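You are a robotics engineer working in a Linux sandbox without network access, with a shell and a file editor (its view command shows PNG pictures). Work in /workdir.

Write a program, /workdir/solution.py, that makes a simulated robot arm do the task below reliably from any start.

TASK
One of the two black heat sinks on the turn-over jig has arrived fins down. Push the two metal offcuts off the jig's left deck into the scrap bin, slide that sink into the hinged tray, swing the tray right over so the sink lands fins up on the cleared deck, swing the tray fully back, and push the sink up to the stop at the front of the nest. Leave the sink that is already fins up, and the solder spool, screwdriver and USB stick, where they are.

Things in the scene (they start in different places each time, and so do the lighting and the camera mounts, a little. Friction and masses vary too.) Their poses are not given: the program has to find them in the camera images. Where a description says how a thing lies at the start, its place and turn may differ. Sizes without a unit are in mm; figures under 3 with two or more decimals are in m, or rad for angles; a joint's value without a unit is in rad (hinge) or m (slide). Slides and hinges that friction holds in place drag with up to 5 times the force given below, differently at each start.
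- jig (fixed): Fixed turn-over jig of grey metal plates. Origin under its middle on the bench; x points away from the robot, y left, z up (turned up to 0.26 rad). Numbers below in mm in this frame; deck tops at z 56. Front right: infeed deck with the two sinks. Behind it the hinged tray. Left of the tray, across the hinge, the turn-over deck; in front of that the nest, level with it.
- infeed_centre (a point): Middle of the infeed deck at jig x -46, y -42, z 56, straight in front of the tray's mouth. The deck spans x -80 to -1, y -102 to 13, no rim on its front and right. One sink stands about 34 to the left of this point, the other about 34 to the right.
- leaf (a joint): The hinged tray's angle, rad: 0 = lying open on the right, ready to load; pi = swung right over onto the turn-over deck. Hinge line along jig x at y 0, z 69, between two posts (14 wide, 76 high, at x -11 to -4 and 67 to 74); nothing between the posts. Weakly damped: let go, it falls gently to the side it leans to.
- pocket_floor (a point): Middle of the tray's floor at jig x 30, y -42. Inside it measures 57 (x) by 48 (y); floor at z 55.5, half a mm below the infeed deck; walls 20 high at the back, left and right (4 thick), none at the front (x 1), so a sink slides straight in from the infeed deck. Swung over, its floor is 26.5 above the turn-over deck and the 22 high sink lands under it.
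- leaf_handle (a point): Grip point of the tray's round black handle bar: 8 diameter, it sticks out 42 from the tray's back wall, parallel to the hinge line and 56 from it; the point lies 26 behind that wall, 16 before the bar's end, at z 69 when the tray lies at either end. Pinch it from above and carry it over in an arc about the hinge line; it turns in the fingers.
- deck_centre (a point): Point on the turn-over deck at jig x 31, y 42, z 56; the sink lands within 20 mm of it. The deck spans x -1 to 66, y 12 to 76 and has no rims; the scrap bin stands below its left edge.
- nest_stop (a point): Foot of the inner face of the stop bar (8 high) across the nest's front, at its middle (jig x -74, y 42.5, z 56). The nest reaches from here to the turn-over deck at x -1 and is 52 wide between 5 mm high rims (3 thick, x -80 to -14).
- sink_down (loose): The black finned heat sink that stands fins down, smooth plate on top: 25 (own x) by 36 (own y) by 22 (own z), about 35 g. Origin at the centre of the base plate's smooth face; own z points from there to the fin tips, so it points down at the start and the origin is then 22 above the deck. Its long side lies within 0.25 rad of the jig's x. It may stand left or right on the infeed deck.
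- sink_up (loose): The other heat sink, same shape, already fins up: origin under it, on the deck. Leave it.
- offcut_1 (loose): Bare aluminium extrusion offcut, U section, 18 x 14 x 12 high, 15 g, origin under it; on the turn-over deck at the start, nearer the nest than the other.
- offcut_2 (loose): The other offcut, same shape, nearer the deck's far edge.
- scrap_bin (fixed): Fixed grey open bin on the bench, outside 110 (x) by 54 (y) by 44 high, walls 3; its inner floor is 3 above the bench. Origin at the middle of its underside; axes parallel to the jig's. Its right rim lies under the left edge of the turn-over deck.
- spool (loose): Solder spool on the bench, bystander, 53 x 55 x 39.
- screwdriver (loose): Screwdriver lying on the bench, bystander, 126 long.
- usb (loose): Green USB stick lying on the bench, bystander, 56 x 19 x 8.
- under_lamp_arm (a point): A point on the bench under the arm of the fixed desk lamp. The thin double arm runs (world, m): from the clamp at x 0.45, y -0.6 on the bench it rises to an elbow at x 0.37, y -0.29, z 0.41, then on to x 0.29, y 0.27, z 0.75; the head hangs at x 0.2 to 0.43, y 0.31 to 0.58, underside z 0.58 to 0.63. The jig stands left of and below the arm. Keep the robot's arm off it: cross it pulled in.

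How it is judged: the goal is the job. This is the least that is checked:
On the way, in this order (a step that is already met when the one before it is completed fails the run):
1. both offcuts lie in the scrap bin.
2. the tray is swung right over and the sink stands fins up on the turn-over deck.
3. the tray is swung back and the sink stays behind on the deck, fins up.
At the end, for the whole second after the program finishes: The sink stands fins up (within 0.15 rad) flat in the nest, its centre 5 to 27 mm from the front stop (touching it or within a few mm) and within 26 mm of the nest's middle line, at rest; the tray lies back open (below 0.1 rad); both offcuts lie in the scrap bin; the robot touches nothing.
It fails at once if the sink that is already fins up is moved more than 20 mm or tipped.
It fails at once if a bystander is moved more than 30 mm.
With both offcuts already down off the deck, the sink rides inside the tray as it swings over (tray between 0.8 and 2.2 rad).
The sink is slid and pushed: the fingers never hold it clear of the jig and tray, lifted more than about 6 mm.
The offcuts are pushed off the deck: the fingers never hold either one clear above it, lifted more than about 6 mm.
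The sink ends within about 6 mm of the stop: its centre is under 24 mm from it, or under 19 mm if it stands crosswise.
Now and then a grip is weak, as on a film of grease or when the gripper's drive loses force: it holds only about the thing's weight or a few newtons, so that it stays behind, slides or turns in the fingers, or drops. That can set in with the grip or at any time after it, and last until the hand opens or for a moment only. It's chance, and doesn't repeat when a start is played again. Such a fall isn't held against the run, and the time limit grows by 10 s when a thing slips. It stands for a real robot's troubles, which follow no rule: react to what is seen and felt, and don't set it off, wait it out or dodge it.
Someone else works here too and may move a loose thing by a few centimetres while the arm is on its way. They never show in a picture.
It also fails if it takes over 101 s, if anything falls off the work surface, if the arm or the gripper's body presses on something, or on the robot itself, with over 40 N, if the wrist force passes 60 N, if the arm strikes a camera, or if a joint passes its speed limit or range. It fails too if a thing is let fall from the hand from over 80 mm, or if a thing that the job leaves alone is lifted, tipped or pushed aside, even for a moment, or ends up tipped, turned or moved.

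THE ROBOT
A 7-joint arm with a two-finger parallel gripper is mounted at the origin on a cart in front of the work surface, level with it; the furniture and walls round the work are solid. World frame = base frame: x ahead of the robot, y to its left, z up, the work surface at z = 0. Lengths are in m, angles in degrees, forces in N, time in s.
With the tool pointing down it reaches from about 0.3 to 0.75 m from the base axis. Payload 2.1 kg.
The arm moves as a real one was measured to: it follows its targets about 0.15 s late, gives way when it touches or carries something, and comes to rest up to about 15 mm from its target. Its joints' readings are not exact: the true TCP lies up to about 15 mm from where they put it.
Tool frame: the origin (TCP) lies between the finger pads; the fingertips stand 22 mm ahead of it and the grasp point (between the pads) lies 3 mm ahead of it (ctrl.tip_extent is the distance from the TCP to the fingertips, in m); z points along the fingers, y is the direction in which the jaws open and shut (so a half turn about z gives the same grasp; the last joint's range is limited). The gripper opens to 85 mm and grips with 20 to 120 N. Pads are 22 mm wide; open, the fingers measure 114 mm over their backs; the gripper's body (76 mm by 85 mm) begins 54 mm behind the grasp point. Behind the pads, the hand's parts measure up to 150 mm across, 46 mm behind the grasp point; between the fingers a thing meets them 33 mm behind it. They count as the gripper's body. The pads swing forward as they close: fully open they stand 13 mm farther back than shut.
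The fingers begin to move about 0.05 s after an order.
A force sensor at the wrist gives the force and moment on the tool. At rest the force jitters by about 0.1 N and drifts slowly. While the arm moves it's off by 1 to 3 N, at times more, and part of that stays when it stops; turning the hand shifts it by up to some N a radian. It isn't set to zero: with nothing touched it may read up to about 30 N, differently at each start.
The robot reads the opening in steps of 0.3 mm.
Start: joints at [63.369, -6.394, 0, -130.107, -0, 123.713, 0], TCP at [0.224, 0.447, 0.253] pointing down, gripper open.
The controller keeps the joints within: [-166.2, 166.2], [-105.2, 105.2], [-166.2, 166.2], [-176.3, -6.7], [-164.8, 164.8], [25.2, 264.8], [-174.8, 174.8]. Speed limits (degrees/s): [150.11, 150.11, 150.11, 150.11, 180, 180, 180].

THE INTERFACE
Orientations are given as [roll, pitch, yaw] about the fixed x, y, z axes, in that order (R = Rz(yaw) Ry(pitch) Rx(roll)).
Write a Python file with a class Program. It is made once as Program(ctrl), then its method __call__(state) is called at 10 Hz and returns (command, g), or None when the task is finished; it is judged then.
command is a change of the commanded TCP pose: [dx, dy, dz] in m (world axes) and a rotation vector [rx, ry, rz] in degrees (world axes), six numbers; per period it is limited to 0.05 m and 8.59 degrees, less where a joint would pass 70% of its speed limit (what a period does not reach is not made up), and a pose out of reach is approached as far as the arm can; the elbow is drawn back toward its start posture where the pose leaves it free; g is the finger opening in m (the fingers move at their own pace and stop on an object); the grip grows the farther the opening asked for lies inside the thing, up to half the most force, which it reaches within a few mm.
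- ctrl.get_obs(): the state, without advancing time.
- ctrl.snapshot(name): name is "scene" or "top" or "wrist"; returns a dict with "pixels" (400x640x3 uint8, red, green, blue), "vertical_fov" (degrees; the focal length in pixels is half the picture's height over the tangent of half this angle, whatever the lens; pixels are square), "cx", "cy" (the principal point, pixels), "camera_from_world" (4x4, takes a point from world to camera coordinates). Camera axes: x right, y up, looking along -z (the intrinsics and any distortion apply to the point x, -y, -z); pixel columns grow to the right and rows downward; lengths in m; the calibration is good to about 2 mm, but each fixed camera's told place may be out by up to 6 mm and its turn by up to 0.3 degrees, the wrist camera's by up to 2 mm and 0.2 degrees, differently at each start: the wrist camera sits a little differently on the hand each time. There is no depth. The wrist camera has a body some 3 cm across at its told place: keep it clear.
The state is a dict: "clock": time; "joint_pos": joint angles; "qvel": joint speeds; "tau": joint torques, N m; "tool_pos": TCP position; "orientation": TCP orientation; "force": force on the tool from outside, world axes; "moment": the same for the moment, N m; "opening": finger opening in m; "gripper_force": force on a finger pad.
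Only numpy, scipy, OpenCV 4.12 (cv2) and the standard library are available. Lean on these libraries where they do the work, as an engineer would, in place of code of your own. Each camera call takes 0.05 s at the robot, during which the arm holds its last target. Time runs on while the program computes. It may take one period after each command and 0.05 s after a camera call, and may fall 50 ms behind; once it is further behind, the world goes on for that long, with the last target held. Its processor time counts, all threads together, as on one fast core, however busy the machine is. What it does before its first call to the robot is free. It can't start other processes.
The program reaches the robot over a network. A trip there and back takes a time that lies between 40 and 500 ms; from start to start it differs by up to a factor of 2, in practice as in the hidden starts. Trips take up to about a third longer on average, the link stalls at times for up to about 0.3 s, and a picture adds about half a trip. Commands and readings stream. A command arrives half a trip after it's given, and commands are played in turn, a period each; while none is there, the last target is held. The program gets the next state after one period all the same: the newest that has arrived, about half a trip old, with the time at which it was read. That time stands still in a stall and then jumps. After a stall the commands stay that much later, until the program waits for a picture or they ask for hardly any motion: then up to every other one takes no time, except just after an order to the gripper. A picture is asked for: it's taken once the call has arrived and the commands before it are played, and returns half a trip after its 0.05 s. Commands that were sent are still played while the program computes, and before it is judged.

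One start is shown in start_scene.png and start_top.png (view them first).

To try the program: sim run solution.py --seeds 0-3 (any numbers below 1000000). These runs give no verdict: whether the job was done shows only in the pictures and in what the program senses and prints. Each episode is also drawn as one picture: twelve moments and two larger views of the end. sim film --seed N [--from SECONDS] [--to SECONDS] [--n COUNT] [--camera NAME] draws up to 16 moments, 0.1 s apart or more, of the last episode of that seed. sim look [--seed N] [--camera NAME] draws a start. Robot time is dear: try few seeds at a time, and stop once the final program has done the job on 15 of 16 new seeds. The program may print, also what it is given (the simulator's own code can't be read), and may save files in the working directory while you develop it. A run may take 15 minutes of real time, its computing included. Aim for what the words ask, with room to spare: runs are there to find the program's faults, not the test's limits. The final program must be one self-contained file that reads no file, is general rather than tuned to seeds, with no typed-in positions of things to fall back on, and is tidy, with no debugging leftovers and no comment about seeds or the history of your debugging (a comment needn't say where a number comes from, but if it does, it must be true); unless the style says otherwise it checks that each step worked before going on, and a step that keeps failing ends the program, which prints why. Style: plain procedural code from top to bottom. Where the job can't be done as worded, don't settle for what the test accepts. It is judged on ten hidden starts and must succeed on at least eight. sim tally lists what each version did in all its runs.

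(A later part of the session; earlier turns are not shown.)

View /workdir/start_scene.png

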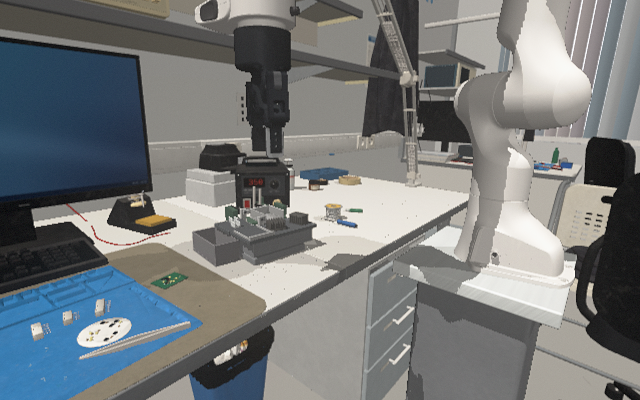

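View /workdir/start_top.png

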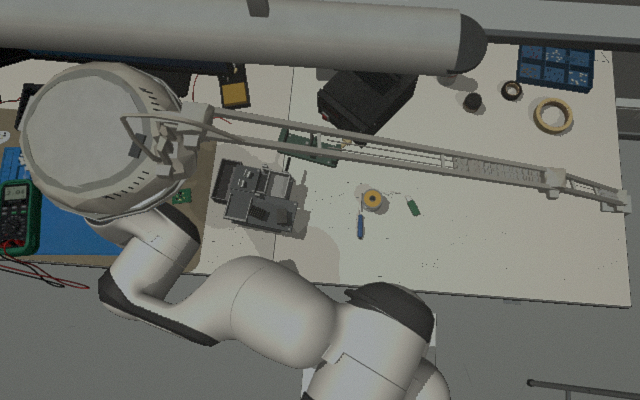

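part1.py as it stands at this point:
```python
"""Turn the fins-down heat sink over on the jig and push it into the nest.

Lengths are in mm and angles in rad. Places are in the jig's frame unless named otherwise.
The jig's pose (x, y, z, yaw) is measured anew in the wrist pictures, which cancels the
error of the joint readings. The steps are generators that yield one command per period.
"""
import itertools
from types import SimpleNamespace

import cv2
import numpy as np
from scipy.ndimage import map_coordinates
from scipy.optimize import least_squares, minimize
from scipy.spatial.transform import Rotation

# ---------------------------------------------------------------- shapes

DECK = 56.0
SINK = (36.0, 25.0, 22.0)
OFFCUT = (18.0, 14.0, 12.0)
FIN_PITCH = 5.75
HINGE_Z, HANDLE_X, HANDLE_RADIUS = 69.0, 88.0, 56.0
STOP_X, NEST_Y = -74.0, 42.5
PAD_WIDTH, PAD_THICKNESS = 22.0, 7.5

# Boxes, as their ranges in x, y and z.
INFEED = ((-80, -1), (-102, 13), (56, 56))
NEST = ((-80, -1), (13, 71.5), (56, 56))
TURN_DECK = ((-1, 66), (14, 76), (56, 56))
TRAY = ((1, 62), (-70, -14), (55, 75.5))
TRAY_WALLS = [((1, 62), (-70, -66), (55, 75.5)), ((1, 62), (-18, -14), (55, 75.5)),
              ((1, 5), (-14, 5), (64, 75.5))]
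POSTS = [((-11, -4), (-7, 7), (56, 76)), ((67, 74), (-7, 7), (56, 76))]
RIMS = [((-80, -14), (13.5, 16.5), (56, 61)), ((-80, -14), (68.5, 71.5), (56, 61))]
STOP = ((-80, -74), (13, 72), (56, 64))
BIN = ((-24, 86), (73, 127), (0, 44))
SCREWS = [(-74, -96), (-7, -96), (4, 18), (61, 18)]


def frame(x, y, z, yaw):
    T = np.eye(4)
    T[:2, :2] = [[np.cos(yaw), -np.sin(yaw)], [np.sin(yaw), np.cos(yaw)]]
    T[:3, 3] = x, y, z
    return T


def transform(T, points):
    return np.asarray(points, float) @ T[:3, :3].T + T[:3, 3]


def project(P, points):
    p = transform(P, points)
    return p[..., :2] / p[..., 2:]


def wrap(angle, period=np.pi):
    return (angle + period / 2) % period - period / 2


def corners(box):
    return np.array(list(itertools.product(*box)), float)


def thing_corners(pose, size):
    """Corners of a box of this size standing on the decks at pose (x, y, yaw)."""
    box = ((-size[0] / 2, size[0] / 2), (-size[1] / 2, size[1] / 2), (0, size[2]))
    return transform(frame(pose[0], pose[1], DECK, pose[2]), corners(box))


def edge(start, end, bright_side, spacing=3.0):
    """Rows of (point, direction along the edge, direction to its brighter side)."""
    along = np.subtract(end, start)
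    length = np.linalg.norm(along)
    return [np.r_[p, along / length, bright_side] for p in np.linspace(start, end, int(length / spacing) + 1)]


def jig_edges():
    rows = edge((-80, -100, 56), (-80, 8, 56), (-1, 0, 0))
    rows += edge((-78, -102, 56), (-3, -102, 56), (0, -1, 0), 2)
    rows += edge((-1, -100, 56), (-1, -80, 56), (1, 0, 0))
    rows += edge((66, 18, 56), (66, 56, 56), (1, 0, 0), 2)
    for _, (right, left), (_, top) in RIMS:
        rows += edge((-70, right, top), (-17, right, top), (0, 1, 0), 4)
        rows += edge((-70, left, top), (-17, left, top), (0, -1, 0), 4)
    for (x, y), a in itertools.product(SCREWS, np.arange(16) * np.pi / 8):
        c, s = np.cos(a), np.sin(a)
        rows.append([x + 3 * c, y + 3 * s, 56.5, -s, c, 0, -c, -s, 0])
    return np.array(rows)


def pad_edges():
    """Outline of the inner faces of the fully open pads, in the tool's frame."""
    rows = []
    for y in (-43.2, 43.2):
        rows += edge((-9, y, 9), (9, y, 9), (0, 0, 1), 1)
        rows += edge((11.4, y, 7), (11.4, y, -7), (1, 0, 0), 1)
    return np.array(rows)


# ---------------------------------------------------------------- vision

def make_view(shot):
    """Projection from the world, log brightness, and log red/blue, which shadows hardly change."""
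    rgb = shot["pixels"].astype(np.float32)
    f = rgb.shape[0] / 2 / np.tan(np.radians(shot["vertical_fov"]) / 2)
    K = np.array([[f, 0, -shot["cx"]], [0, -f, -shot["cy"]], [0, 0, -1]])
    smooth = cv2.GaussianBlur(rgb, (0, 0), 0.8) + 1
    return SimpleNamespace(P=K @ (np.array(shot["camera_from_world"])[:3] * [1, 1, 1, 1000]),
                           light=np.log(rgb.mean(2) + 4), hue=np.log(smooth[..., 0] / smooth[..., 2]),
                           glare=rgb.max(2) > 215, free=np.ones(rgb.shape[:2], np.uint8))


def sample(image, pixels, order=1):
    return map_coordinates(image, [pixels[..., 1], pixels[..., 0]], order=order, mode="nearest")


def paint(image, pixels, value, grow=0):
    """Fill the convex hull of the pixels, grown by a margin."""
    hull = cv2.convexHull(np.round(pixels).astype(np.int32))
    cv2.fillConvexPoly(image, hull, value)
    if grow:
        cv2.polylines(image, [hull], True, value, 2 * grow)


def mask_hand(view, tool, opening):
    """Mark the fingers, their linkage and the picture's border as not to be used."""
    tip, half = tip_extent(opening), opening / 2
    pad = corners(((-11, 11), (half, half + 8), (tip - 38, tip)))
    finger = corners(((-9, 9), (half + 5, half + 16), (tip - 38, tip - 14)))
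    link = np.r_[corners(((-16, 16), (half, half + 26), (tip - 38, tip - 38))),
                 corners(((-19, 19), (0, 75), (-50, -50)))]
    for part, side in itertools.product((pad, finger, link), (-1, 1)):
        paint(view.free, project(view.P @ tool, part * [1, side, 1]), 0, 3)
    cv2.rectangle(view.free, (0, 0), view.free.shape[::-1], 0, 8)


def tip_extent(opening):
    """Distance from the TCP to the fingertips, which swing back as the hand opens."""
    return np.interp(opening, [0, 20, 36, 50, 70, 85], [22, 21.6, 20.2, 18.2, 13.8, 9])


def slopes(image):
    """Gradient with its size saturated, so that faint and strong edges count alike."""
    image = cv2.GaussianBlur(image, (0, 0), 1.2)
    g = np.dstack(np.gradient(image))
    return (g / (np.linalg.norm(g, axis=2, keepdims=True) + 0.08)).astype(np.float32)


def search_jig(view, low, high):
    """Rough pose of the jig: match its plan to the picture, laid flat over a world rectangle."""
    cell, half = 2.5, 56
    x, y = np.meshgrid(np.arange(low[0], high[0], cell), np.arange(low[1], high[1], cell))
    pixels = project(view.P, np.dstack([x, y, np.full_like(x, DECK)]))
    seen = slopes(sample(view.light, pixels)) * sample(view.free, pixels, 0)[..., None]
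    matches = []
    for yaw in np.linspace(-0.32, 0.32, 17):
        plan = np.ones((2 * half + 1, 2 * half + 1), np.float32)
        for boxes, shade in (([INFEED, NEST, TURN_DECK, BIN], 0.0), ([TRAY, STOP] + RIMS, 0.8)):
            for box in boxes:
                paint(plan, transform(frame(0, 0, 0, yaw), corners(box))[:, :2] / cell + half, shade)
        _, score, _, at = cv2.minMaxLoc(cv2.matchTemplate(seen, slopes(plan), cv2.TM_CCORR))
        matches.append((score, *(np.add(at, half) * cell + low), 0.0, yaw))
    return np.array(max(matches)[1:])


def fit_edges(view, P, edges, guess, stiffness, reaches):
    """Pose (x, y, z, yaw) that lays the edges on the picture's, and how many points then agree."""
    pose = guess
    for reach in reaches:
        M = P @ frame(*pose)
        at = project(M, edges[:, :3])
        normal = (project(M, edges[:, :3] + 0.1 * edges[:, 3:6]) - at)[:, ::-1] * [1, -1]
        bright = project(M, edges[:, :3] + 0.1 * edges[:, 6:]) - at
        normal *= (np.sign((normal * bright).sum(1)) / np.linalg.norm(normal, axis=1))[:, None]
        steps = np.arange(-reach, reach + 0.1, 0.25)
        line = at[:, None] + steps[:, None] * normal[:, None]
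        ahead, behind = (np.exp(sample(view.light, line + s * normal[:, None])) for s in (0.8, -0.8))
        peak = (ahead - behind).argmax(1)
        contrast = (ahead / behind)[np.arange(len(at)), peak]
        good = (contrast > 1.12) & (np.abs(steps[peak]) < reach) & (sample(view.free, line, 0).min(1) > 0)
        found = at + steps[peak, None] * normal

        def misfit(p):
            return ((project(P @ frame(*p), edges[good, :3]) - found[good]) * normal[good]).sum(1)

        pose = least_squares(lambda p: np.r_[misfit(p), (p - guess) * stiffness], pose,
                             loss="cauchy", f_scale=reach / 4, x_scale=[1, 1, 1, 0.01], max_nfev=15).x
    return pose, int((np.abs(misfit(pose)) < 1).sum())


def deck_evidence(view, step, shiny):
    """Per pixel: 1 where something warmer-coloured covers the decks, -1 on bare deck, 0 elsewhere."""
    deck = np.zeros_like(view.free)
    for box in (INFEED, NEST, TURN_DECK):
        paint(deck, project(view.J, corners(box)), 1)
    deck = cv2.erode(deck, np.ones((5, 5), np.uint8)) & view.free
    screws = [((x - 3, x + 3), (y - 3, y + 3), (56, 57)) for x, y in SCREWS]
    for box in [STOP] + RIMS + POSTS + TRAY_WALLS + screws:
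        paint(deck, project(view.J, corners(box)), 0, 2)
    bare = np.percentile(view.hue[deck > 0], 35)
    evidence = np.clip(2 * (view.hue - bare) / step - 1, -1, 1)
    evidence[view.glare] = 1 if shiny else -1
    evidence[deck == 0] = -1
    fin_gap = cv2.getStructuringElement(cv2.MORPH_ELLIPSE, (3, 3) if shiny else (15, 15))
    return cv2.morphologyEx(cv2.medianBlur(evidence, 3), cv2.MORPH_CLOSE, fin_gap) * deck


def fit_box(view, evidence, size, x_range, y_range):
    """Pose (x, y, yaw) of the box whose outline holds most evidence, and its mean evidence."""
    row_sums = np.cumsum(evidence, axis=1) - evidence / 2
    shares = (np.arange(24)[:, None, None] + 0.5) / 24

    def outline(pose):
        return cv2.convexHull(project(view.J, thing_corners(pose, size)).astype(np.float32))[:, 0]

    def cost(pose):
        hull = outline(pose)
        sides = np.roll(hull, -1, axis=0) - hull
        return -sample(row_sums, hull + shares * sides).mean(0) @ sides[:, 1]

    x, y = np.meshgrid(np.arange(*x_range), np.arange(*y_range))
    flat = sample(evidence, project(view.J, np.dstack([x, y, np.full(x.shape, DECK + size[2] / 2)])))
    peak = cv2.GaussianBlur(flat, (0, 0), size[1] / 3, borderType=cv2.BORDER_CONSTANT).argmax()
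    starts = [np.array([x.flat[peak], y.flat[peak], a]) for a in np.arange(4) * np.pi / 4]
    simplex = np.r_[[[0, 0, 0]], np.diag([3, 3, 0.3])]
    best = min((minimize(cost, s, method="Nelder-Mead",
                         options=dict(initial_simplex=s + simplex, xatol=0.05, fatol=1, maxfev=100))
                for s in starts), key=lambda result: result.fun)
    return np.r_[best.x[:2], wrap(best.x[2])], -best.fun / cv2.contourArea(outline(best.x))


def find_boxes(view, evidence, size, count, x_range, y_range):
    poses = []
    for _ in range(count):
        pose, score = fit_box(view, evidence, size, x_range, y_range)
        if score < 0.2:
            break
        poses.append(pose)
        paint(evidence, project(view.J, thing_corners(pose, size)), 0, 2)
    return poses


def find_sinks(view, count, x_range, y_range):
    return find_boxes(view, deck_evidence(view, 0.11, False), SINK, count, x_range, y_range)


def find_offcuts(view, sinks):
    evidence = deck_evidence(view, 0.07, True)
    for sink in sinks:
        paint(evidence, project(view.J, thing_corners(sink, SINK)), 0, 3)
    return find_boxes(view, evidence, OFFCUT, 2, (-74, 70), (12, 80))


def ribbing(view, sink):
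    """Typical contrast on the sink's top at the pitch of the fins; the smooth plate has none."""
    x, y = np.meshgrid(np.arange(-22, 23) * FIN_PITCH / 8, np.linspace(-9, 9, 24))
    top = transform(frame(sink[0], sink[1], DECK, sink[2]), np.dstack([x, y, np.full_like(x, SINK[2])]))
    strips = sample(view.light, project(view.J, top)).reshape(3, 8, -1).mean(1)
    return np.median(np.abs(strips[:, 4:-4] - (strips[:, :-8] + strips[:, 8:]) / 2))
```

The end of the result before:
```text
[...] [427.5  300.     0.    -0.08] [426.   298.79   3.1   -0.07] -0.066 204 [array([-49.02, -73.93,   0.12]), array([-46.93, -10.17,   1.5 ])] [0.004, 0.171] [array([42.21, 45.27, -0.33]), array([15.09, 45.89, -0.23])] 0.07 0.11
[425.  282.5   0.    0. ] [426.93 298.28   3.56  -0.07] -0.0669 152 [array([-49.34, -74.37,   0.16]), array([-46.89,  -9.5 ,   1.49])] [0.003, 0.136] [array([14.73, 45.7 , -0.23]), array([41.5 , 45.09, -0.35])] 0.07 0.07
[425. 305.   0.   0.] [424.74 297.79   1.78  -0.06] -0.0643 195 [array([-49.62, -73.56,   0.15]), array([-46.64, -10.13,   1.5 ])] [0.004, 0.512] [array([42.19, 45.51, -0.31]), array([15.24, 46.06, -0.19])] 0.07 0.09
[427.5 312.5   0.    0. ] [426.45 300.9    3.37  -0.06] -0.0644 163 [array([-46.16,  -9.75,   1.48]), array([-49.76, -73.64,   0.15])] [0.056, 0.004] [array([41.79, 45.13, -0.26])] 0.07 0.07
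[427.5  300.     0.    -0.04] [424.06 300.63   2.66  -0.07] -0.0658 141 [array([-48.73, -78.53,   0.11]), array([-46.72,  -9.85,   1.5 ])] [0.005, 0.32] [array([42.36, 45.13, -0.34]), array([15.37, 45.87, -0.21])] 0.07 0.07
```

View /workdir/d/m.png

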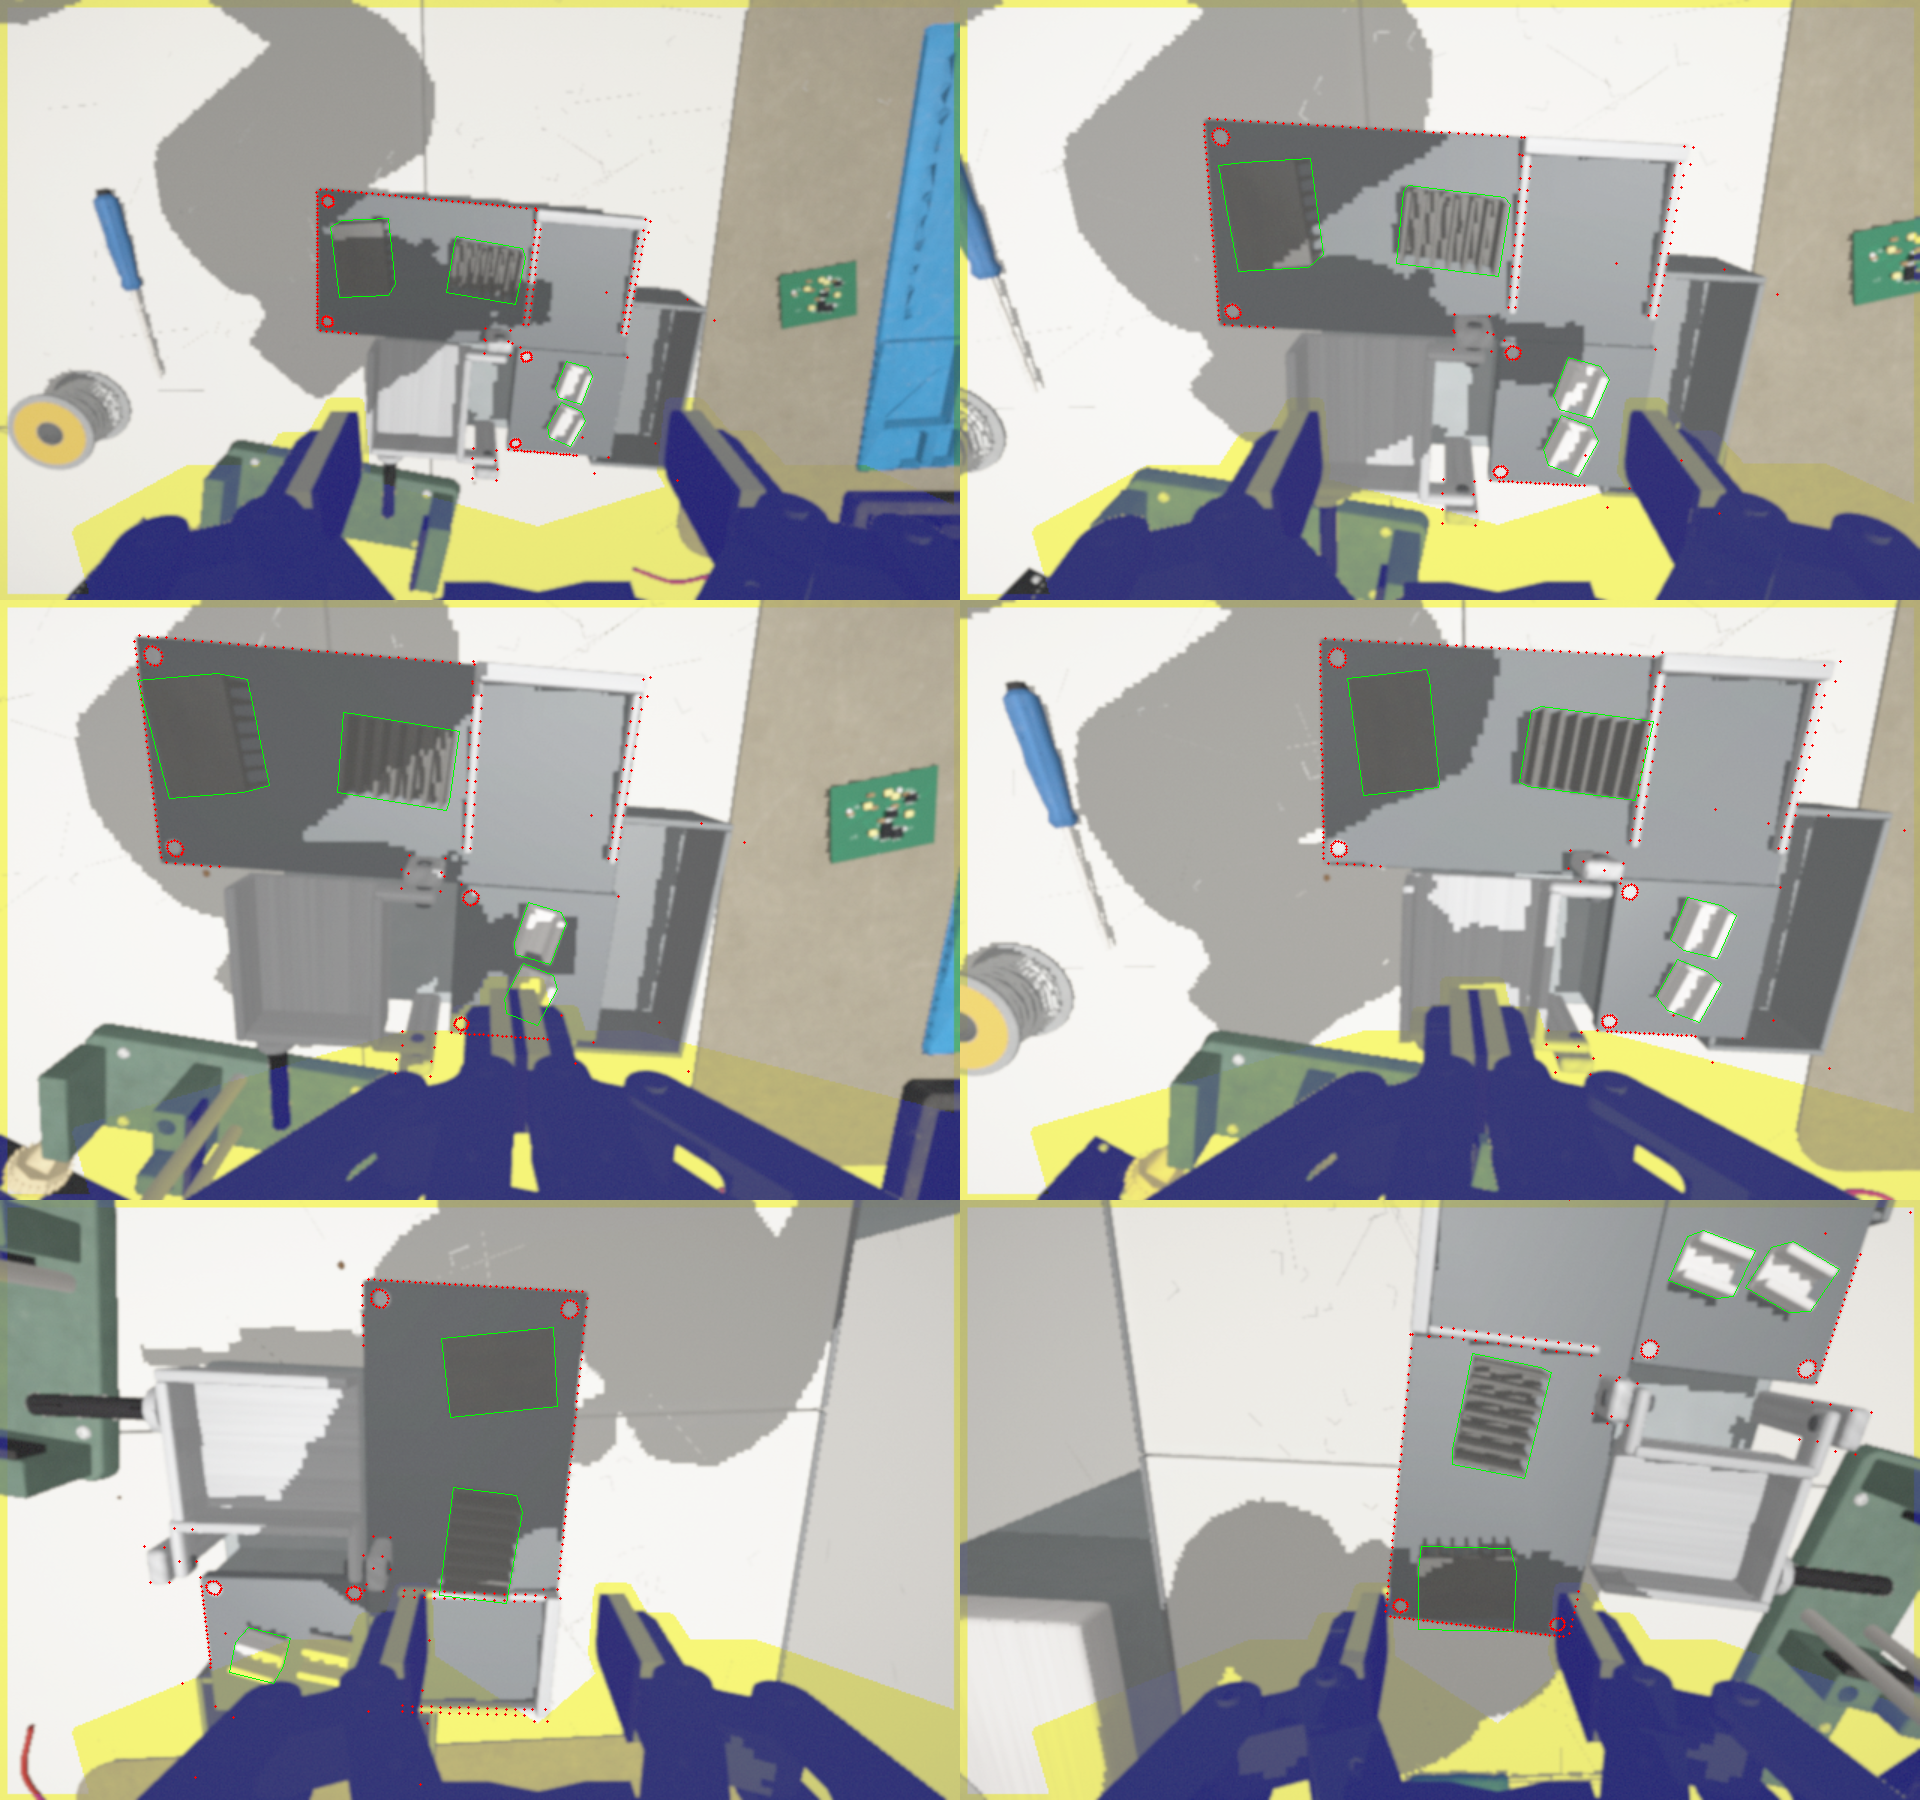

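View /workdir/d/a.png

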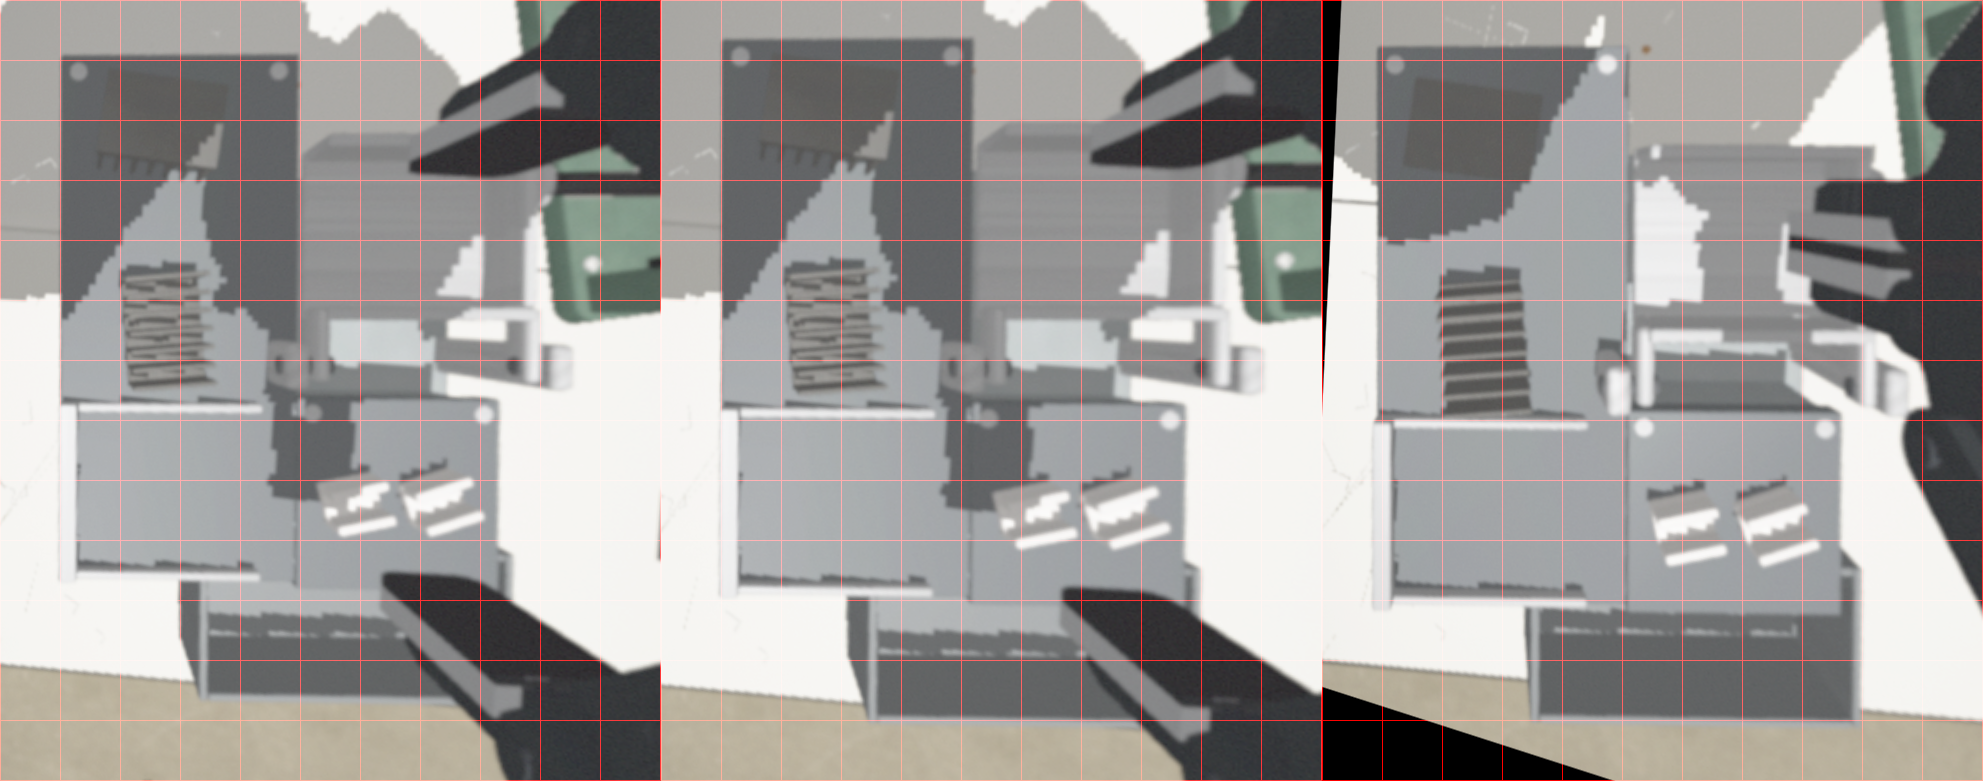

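```bash
cd /workdir; sed -i 's/^BIN = .*/BIN = ((-31, 79), (66, 120), (0, 44))/; s/(13.5, 16.5)/(13, 16)/; s/(68.5, 71.5)/(68, 71)/; s/(13, 71.5)/(13, 71)/; s/(13, 72)/(13, 71)/' part1.py
cat >> part1.py <<'E'


def tray_angle(view):
    """The tray's angle at which its black handle best matches the picture, or None if none does."""
    angles = np.linspace(0, np.pi, 49)
    x, y = np.meshgrid(np.arange(74, 101, 2.0), [-7, -2, 0, 2, 7])
    contrasts = []
    for angle in angles:
        _, handle_y, handle_z = handle_at(angle)
        pixels = project(view.J, np.dstack([x, y + handle_y, np.full_like(x, handle_z)]))
        light, visible = sample(view.light, pixels), sample(view.free, pixels, 0).min(0) > 0
        darkness = light[[0, -1]].min(0) - light[1:-1].max(0)
        contrasts.append(np.median(darkness[visible]) if visible.sum() > 5 else 0)
    return angles[np.argmax(contrasts)] if max(contrasts) > 0.25 else None


def handle_at(angle):
    return np.array([HANDLE_X, -HANDLE_RADIUS * np.cos(angle), HINGE_Z + HANDLE_RADIUS * np.sin(angle)])
E
cat > part2.py <<'E'


# ---------------------------------------------------------------- planning

def footprint(box_corners):
    """Points round the base of a box."""
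    ring = box_corners[[0, 2, 6, 4, 0], :2]
    return np.vstack([np.linspace(a, b, int(np.linalg.norm(b - a) / 3) + 2) for a, b in zip(ring, ring[1:])])


def clearance(poses, length, width, obstacles):
    """Distance from a rectangle, at each pose (x, y, yaw), to the nearest obstacle point."""
    poses = np.atleast_2d(poses)
    dx, dy = obstacles[:, 0] - poses[:, :1], obstacles[:, 1] - poses[:, 1:2]
    c, s = np.cos(poses[:, 2:]), np.sin(poses[:, 2:])
    u, v = np.abs(c * dx + s * dy) - length / 2, np.abs(c * dy - s * dx) - width / 2
    return np.where((u > 0) & (v > 0), np.hypot(u, v), np.maximum(u, v)).min(1)


def plan_slide(sink, other):
    """Poses that take the pinched sink into the tray, well clear of the other sink and the jig."""
    fixed = np.vstack([footprint(corners(box)) for box in TRAY_WALLS + POSTS[:1]])
    loose = footprint(thing_corners(other, SINK))
    length = SINK[0] + 2 * PAD_THICKNESS

    def cost(route):
        poses = np.vstack([np.linspace(a, b, 10) for a, b in zip(route, route[1:])])
        risk = (np.exp(-clearance(poses, length, SINK[1], fixed) / 2)
                + 4 * np.exp(-clearance(poses, length, SINK[1], loose) / 2))
        return np.log(risk.max() + risk.mean() + 0.02) + 0.01 * np.linalg.norm(np.diff(route, axis=0), axis=1).sum()

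    routes = [np.array([sink, (x, y, 0), (-20, lane, 0), (10, lane, 0)])
              for lane in range(-48, -35, 2) for y in (lane - 6, lane, lane + 6)
              for x in np.minimum(sink[0] + np.array([-6, 0, 6, 12]), -24)]
    return min(routes, key=cost)[1:]


# ---------------------------------------------------------------- motion

HOVER = 122.0       # TCP height at which the fingertips clear everything on the jig
LOADED = (25.0, -36.0, 0.0)     # near the hinge-side wall, so that the sink has no room to tumble
TRIES = 4


class StepFailed(Exception):
    pass


def tool_frame(state):
    T = np.eye(4)
    T[:3, :3] = Rotation.from_euler("xyz", state["orientation"], degrees=True).as_matrix()
    T[:3, 3] = np.multiply(state["tool_pos"], 1000)
    return T


def opening(bot):
    return bot.state["opening"] * 1000


def to_world(bot, pose):
    return np.r_[transform(frame(*bot.jig), pose[:3]), pose[3] + bot.jig[3]]


def to_jig(bot, pose):
    return np.r_[transform(np.linalg.inv(frame(*bot.jig)), pose[:3]), pose[3] - bot.jig[3]]


def hand_pose(bot):
    """Measured (x, y, z, yaw) of the TCP in the world."""
    return np.r_[np.multiply(bot.state["tool_pos"], 1000), np.radians(bot.state["orientation"][2])]


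def pointing_down(yaw):
    return Rotation.from_euler("xyz", [np.pi, 0, yaw])


def tick(bot, gain=0.2):
    """Send one period's command. A trim integrates how far the hand is off its recent path."""
    bot.trail = bot.trail[-6:] + [bot.goal]
    if bot.state["clock"] > bot.clock:
        bot.clock = bot.state["clock"]
        path = np.vstack([np.linspace(a, b, 12) for a, b in zip(bot.trail, bot.trail[1:])])
        errors = path - hand_pose(bot)
        nearest = np.linalg.norm(errors * [1, 1, 1, 40], axis=1).argmin()
        turn = pointing_down(path[nearest, 3]) * Rotation.from_matrix(tool_frame(bot.state)[:3, :3]).inv()
        bot.trim = np.clip(bot.trim + gain * np.clip(errors[nearest, :3], -4, 4), -15, 15)
        bot.turn_trim = np.clip(bot.turn_trim + np.max(gain) / 2 * np.clip(turn.as_rotvec(), -0.02, 0.02), -0.04, 0.04)
    step = bot.goal[:3] + bot.trim - bot.sent
    attitude = Rotation.from_rotvec(bot.turn_trim) * pointing_down(bot.goal[3])
    turn = (attitude * bot.sent_attitude.inv()).as_rotvec(degrees=True)
    bot.sent, bot.sent_attitude = bot.sent + step, attitude
    yield np.r_[step / 1000, turn], bot.grip / 1000


def pause(bot, seconds, gain=0.2):
    for _ in range(round(seconds * 10)):
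        yield from tick(bot, gain)


def ease(seconds):
    """Shares of the way done after each period, with a soft start and stop."""
    count = max(2, int(np.ceil(seconds * 10)) + 2)
    pace = np.minimum(3, np.minimum(np.arange(count) + 1, count - np.arange(count)))
    return np.cumsum(pace) / pace.sum()


def felt(bot):
    """Force on the tool since the last tare, in the jig's axes."""
    return (np.array(bot.state["force"]) - bot.tare) @ frame(*bot.jig)[:3, :3]


def move(bot, pose, speed=160.0, limit=np.inf, gain=0.2):
    """Go straight to a pose. Stop and return False if the force passes the limit."""
    start, end = bot.goal, to_world(bot, pose)
    for share in ease(max(np.linalg.norm((end - start)[:3]) / speed, abs(end[3] - start[3]) / 1.2)):
        if np.linalg.norm(felt(bot)) > limit:
            bot.goal = hand_pose(bot)
            return False
        bot.goal = start + share * (end - start)
        yield from tick(bot, gain if speed < 100 else 0.05)
    return True


def settle(bot, tolerance=1.0, limit=np.inf, gain=0.2):
    """Wait for the hand to reach its goal. Return False if the force passes the limit."""
    calm = 0
    for _ in range(18):
        if np.linalg.norm(felt(bot)) > limit:
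            bot.goal = hand_pose(bot)
            return False
        error = (bot.goal - hand_pose(bot))[:3] * np.sign(gain)
        calm = calm + 1 if np.linalg.norm(error) < tolerance else 0
        if calm == 2:
            break
        yield from tick(bot, gain)
    return True


def descend(bot, x, y, z, yaw, tolerance):
    """Line up just above the tallest things, then go down. Return False on meeting something."""
    yield from move(bot, (x, y, HOVER - 14, yaw), 90)
    yield from settle(bot, tolerance)
    bot.tare = np.array(bot.state["force"])
    return (yield from move(bot, (x, y, z, yaw), 40, 7)) and (yield from settle(bot, tolerance, 7))


def rise(bot):
    x, y, z, yaw = to_jig(bot, bot.goal)
    if z < HOVER - 3:
        yield from move(bot, (x, y, HOVER, yaw), 90)


def pinch(bot, width):
    """Close lightly on a thing of this width, and tell whether it is there."""
    while bot.grip > width - 3:
        bot.grip = max(bot.grip - 5, width - 3)
        yield from tick(bot, 0)
    yield from pause(bot, 0.4, 0)
    for _ in range(6):
        if holding(bot, width):
            return True
        yield from tick(bot, 0)
    return False


def holding(bot, width):
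    return abs(opening(bot) - width) < 2


def release(bot, width):
    bot.grip = width
    for _ in range(10):
        yield from tick(bot, 0)
        if opening(bot) > width - 2:
            break


def wrist_view(bot):
    view = make_view(bot.ctrl.snapshot("wrist"))
    bot.state = bot.ctrl.get_obs()
    tool = tool_frame(bot.state)
    view.P = view.P @ tool @ frame(*bot.mount) @ np.linalg.inv(tool)
    mask_hand(view, tool, opening(bot))
    return view


def track_jig(bot, view):
    """Update the jig's pose from a picture, if enough of it shows."""
    pose, agreeing = fit_edges(view, view.P, jig_edges(), bot.jig, [0.2, 0.2, 0.5, 100], (9, 4, 2))
    if agreeing > 50 and np.linalg.norm((pose - bot.jig)[:3]) < 10:
        bot.jig = pose
    view.J = view.P @ frame(*bot.jig)
    return view


def look_from(bot, x, y, yaw, grip):
    yield from rise(bot)
    bot.grip = grip
    yield from move(bot, (x, y, HOVER, yaw))
    yield from settle(bot, 4)
    return track_jig(bot, wrist_view(bot))


# ---------------------------------------------------------------- the job

def find_jig(bot):
    """Calibrate the wrist camera on the fingertips; find the jig from the top, then from the wrist."""
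    view = make_view(bot.ctrl.snapshot("wrist"))
    mount, agreeing = fit_edges(view, view.P @ tool_frame(bot.state), pad_edges(), np.zeros(4),
                                [0.1, 0.1, 0.1, 1e4], (10, 4, 2))
    if agreeing > 50:
        bot.mount = mount
    bot.jig = search_jig(make_view(bot.ctrl.snapshot("top")), (120, -450), (800, 650))
    for x, y in ((10, 10), (30, -10), (10, 40)):
        yield from move(bot, (x, y, 175, 0), 220)
        yield from settle(bot, 5)
        view = wrist_view(bot)
        rough = search_jig(view, bot.jig[:2] - 190, bot.jig[:2] + 190)
        fits = [fit_edges(view, view.P, jig_edges(), rough + (0, dy, dz, 0), [0.01, 0.01, 0.01, 1], (12, 6, 3, 2))
                for dy in (-8, 0, 8) for dz in (-7, 7)]
        pose, agreeing = max(fits, key=lambda fit: fit[1])
        if agreeing > 130:
            bot.jig = pose
            return track_jig(bot, view)
    raise StepFailed("the jig is not to be found")


def find_upright_sink(bot, view):
    """Poses of the fins-down sink and of the one to leave alone."""
    for y in (-40, -20, -55):
        sinks = sorted(find_sinks(view, 2, (-85, 5), (-105, 15)), key=lambda sink: ribbing(view, sink))
        if len(sinks) == 2 and ribbing(view, sinks[1]) > 2 * ribbing(view, sinks[0]):
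            return sinks
        view = yield from look_from(bot, 25, y, 0, 0)
    raise StepFailed("cannot tell which sink is fins down")


def clear_offcuts(bot):
    """Push the offcuts over the deck's left edge, one at a time, with the back of the shut fingers."""
    height = DECK + 4.5 + tip_extent(0)
    for _ in range(2 * TRIES):
        view = yield from look_from(bot, 32, -2, 0, 0)
        offcuts = find_offcuts(view, find_sinks(view, 2, (-85, 5), (-105, 15)))
        if not offcuts:
            return
        x, y, yaw = min(offcuts, key=lambda offcut: offcut[1])
        behind = thing_corners((x, y, yaw), OFFCUT)[:, 1].min() - PAD_THICKNESS - 6
        if (yield from descend(bot, x, behind, height, 0, 2.5)):
            yield from move(bot, (np.clip(x, 5, 55), 74, height, 0), 45, 12)
            yield from pause(bot, 0.2)
    raise StepFailed("an offcut stays on the turn-over deck")


def slide(bot, route, offset, height):
    """Slide the pinched sink through the poses; the hand keeps its offset (x, y, yaw) from it."""
    level = np.array([0.2, 0.2, 0.0])
    for pose in route:
        x, y, yaw = np.add(pose, offset)
        if not (yield from move(bot, (x, y, height, yaw), 35, 18, level)):
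            return False
    return (yield from settle(bot, 1.2, 18, level))


def load_tray(bot, sink, other):
    """Pinch the sink by its ends and slide it along the deck into the tray."""
    gap = SINK[0] + 10
    height = DECK + 11 + tip_extent(SINK[0])
    across = np.pi / 2 * np.sign(other[1] - sink[1])    # puts the camera on the side away from the other sink
    obstacles = np.vstack([footprint(corners(box)) for box in TRAY_WALLS + POSTS[:1]]
                          + [footprint(thing_corners(other, SINK))])

    def find(view):
        evidence = deck_evidence(view, 0.11, False)
        paint(evidence, project(view.J, thing_corners(other, SINK)), 0, 3)
        return find_boxes(view, evidence, SINK, 1, (-85, 20), (-105, 30))

    for _ in range(TRIES + 1):
        found = find((yield from look_from(bot, sink[0], sink[1], sink[2] + across, gap)))
        if not found:
            continue
        moved, sink = np.linalg.norm((found[0] - sink)[:2]), found[0]
        if moved > 8:
            continue
        shifts = np.arange(-3, 3.1, 0.5)
        spots = sink + shifts[:, None] * [np.cos(sink[2]), np.sin(sink[2]), 0]
        room = np.minimum(clearance(spots, gap + 2 * PAD_THICKNESS, PAD_WIDTH, obstacles), 5 - np.abs(shifts))
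        x, y, yaw = spots[room.argmax()]
        if not (yield from descend(bot, x, y, height, yaw + across, 1.0)):
            continue
        loaded = False
        if (yield from pinch(bot, SINK[0])):
            route = plan_slide((x, y, yaw), other)
            if (yield from slide(bot, route[:1], (0, 0, across), height)):
                found = find(track_jig(bot, wrist_view(bot)))
                if found and abs(found[0][1] - route[0][1]) < 5 and holding(bot, SINK[0]):
                    loaded = yield from slide(bot, [*route[1:], LOADED], (0, 0, across), height)
        yield from release(bot, SINK[0] + 7)
        if loaded:
            return
        sink = to_jig(bot, bot.goal)[[0, 1, 3]] - (0, 0, across)
    raise StepFailed("the sink does not go into the tray")


def carry_handle(bot, start, end):
    """Pinch the handle, carry it round the hinge and let go. Tell whether it was held all the way."""
    lift = (0, 0, tip_extent(8) - 12)
    grip_point = handle_at(start) + lift
    bot.grip = 24
    if np.linalg.norm(to_jig(bot, bot.goal)[:3] - grip_point) > 6:
        yield from move(bot, (*grip_point[:2], HOVER, 0))
        if not (yield from descend(bot, *grip_point, 0, 1.5)):
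            return False
    held = yield from pinch(bot, 8)
    for share in np.r_[ease(abs(end - start) / 1.3), np.ones(5)]:
        force = felt(bot)
        held = held and holding(bot, 8) and np.linalg.norm(force) < 30
        if not held:
            bot.goal = hand_pose(bot)
            break
        bot.goal = to_world(bot, (*(handle_at(start + share * (end - start)) + lift), 0))
        yield from tick(bot, 0)
    yield from release(bot, 24)
    return held


def look_at_tray(bot):
    """Angle at which the tray comes to rest."""
    angle = None
    for _ in range(TRIES):
        view = yield from look_from(bot, HANDLE_X + 5, 0, 0, 0)
        angle = tray_angle(view)
        if angle is not None and abs(wrap(angle)) < 0.3:
            return np.pi * round(angle / np.pi)
        yield from pause(bot, 0.3)
    if angle is None:
        raise StepFailed("the tray's handle is not to be seen")
    return angle


def swing_tray(bot, start, end):
    for _ in range(TRIES):
        if (yield from carry_handle(bot, start, end)):
            return
        start = yield from look_at_tray(bot)
        if start == end:
            return
    raise StepFailed("the tray does not swing to %.1f rad" % end)


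def push_to_stop(bot):
    """Square the sink up on the nest's middle line if need be, then push it to the stop."""
    x, y = 31, NEST_Y
    for _ in range(2 * TRIES):
        view = yield from look_from(bot, x + 32, y, 0, 6)
        found = find_sinks(view, 1, (-80, 70), (22, 80))
        if not found:
            raise StepFailed("the sink is neither on the turn-over deck nor in the nest")
        if ribbing(view, found[0]) < 0.02:
            raise StepFailed("the sink has not landed fins up")
        x, y, yaw = found[0]
        skew = wrap(yaw, np.pi / 2)
        length, width = SINK[:2] if abs(yaw) < np.pi / 4 else SINK[1::-1]
        outline = thing_corners(found[0], SINK)
        if x - length / 2 - STOP_X < 2.5:
            return
        if abs(skew) > 0.3 or (x > -14 and np.abs(outline[:, 1] - NEST_Y).max() > 23):
            height = DECK + 11 + tip_extent(width)
            bot.grip = width + 12
            if (yield from descend(bot, x, y, height, skew, 1.5)) and (yield from pinch(bot, width)):
                yield from slide(bot, [(min(x, 25), NEST_Y, 0)], (0, 0, 0), height)
            yield from release(bot, width + 12)
            continue
        height = DECK + 4.5 + tip_extent(6)
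        reach = length / 2 + PAD_WIDTH / 2
        if (yield from descend(bot, outline[:, 0].max() + PAD_WIDTH / 2 + 5, y, height, 0, 1.5)):
            lane = np.clip(y, NEST_Y - 4, NEST_Y + 4)
            if (yield from move(bot, (STOP_X + reach + 6, lane, height, 0), 45, 10)):
                if (yield from move(bot, (STOP_X + reach - 1.5, lane, height, 0), 12, 5)):
                    yield from settle(bot, 0.8, 5)
            x, y, z, _ = to_jig(bot, bot.goal)
            yield from move(bot, (x + 6, y, z + 2, 0), 40)
            x -= reach
    raise StepFailed("the sink does not reach the stop")


def job(bot):
    try:
        view = yield from find_jig(bot)
        sink, other = yield from find_upright_sink(bot, view)
        yield from clear_offcuts(bot)
        yield from load_tray(bot, sink, other)
        yield from look_from(bot, 75, -30, 0, 24)
        yield from swing_tray(bot, 0, np.pi)
        yield from pause(bot, 0.5)
        yield from swing_tray(bot, np.pi, 0)
        yield from look_at_tray(bot)
        yield from push_to_stop(bot)
        print("Done: the sink stands fins up at the stop.")
    except StepFailed as reason:
        print("Stopped:", reason)
    yield from rise(bot)


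class Program:
    def __init__(self, ctrl):
        state = ctrl.get_obs()
        bot = SimpleNamespace(ctrl=ctrl, state=state, clock=state["clock"], tare=np.array(state["force"]),
                              grip=85.0, jig=None, mount=np.zeros(4), trim=np.zeros(3), turn_trim=np.zeros(3))
        bot.goal = hand_pose(bot)
        bot.trail = [bot.goal]
        bot.sent = bot.goal[:3]
        bot.sent_attitude = Rotation.from_matrix(tool_frame(state)[:3, :3])
        self.bot, self.commands = bot, job(bot)

    def __call__(self, state):
        self.bot.state = state
        return next(self.commands, None)
E
cat > dbg_tail.py <<'E'


import pickle, inspect
np.set_printoptions(precision=2,suppress=True,linewidth=200)
G=SimpleNamespace(bot=None,log=[],views=[],ev=[])
def _f(x):
    if isinstance(x,SimpleNamespace): return ''
    if isinstance(x,np.ndarray) and x.size>12: return ''
    if isinstance(x,(list,tuple)): return '('+' '.join(_f(i) for i in x)+')'
    if isinstance(x,(float,np.floating)): return '%.3f'%x
    return str(x)
def _w(n,loud):
    f=globals().get(n)
    if f is None: return
    def say(a,r):
        s='%.1f %s %s -> %s'%(G.bot.state['clock'],n,_f(a) if n not in('fit_edges','fit_box') else '',_f(r)); G.ev.append(s)
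        if loud or r is False: print(s)
        if n=='fit_box' and r[1]>.2: a[0].rec['boxes'].append((r[0],a[2]))
        if n=='track_jig': r.rec['J']=r.J; r.rec['free']=r.free
    if inspect.isgeneratorfunction(f):
        def g(*a,**k):
            r=yield from f(*a,**k); say(a,r); return r
    else:
        def g(*a,**k):
            r=f(*a,**k); say(a,r); return r
    globals()[n]=g
for n in 'fit_edges fit_box ribbing tray_angle plan_slide descend pinch slide track_jig move sink_in_tray'.split(): _w(n,0)
for n in 'tell_sinks_apart find_upright_sink clear_offcuts load_tray carry_handle look_at_tray push_to_stop'.split(): _w(n,1)
_mv=make_view
def make_view(shot):
    v=_mv(shot); v.rec=dict(shot=shot,t=G.bot.state['clock'],boxes=[]); G.views.append(v.rec); G.ev.append('VIEW %d'%(len(G.views)-1)); return v
_P=Program
class Program(_P):
    def __init__(s,c):
        G.log=[];G.views=[];G.ev=[]
        super().__init__(c); G.bot=s.bot; s.id=int(abs(s.bot.tare[0]*1e4))%100000
    def __call__(s,st):
        r=None
        try:
            r=super().__call__(st); b=s.bot
            G.log.append(np.r_[st['clock'],to_jig(b,b.goal),to_jig(b,hand_pose(b)),felt(b),b.trim,b.grip,opening(b),st['gripper_force']])
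        finally:
            if r is None or len(G.log)%100==0 and st['clock']>85:
                pickle.dump((np.array(G.log),G.views,G.ev),open('d/r%d.pkl'%s.id,'wb')); print('ID',s.id,'jig',s.bot.jig,[e for e in G.ev if 'fit_box' in e][-1])
        return r
E
cat > mk.sh <<'E'
cat part1.py part2.py > solution.py; cat solution.py dbg_tail.py > dbg.py
E
cat > show.py <<'E'
import sys,pickle
from solution import *
np.set_printoptions(precision=1,suppress=True,linewidth=200)
log,V,ev=pickle.load(open('d/r%s.pkl'%sys.argv[1],'rb'))
if len(sys.argv)>2:
    for r in log:
        if float(sys.argv[2])<=r[0]<=float(sys.argv[3]): print('%.2f'%r[0],'g',r[1:4],'m',r[5:8],'F',r[9:12],'tr',r[12:15],r[15:])
    sys.exit()
print('\n'.join(e for e in ev if 'track_jig' not in e and not ('move' in e and 'True' in e)))
o=[]
for i,v in enumerate(V):
    if i<2: continue
    I=np.ascontiguousarray((255*(v['shot']['pixels'][...,::-1]/255)**.7).astype('u1'))
    if 'J' in v:
        for u in project(v['J'],jig_edges()[::2,:3]): cv2.circle(I,tuple(np.round(u).astype(int)),0,(0,0,255),-1)
        for s,z in v['boxes']: cv2.polylines(I,[cv2.convexHull(np.round(project(v['J'],thing_corners(s,z))).astype('i4'))],True,(0,255,0))
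    cv2.putText(I,'%d t=%.1f'%(i,v['t']),(5,20),0,.7,(0,0,255),2);o.append(I)
o=o[:15]
while len(o)%3:o.append(o[0]*0)
cv2.imwrite('d/m.png',np.vstack([np.hstack(o[i:i+3]) for i in range(0,len(o),3)]))
E
sh mk.sh; sim run dbg.py --seeds 0
```

```text
seed 0: ran (55.33 s, 0.48 s of it while the program computed)
  peaks (forces smoothed over 0.04 s; joint_speed as a share of its limit): {'wrist_N': 37.63, 'joint_speed': 0.37}
  printed:
    2.7 find_upright_sink ( ) -> ([-49.31 -74.14   0.14] [-46.88 -10.44   1.5 ])
    18.9 clear_offcuts () -> None
    32.6 load_tray ( [-49.31 -74.14   0.14] [-46.88 -10.44   1.5 ]) -> None
    42.8 carry_handle ( 0 3.142) -> False
    Stopped: the tray's handle is not to be seen
    ID 25691 jig [425.65 295.37   2.1   -0.07] 28.7 fit_box  -> ([-35.76 -49.96   0.02] 0.637)
seed 0 drawn, picture: /workdir/pics/film_5_0.png
1 run
```

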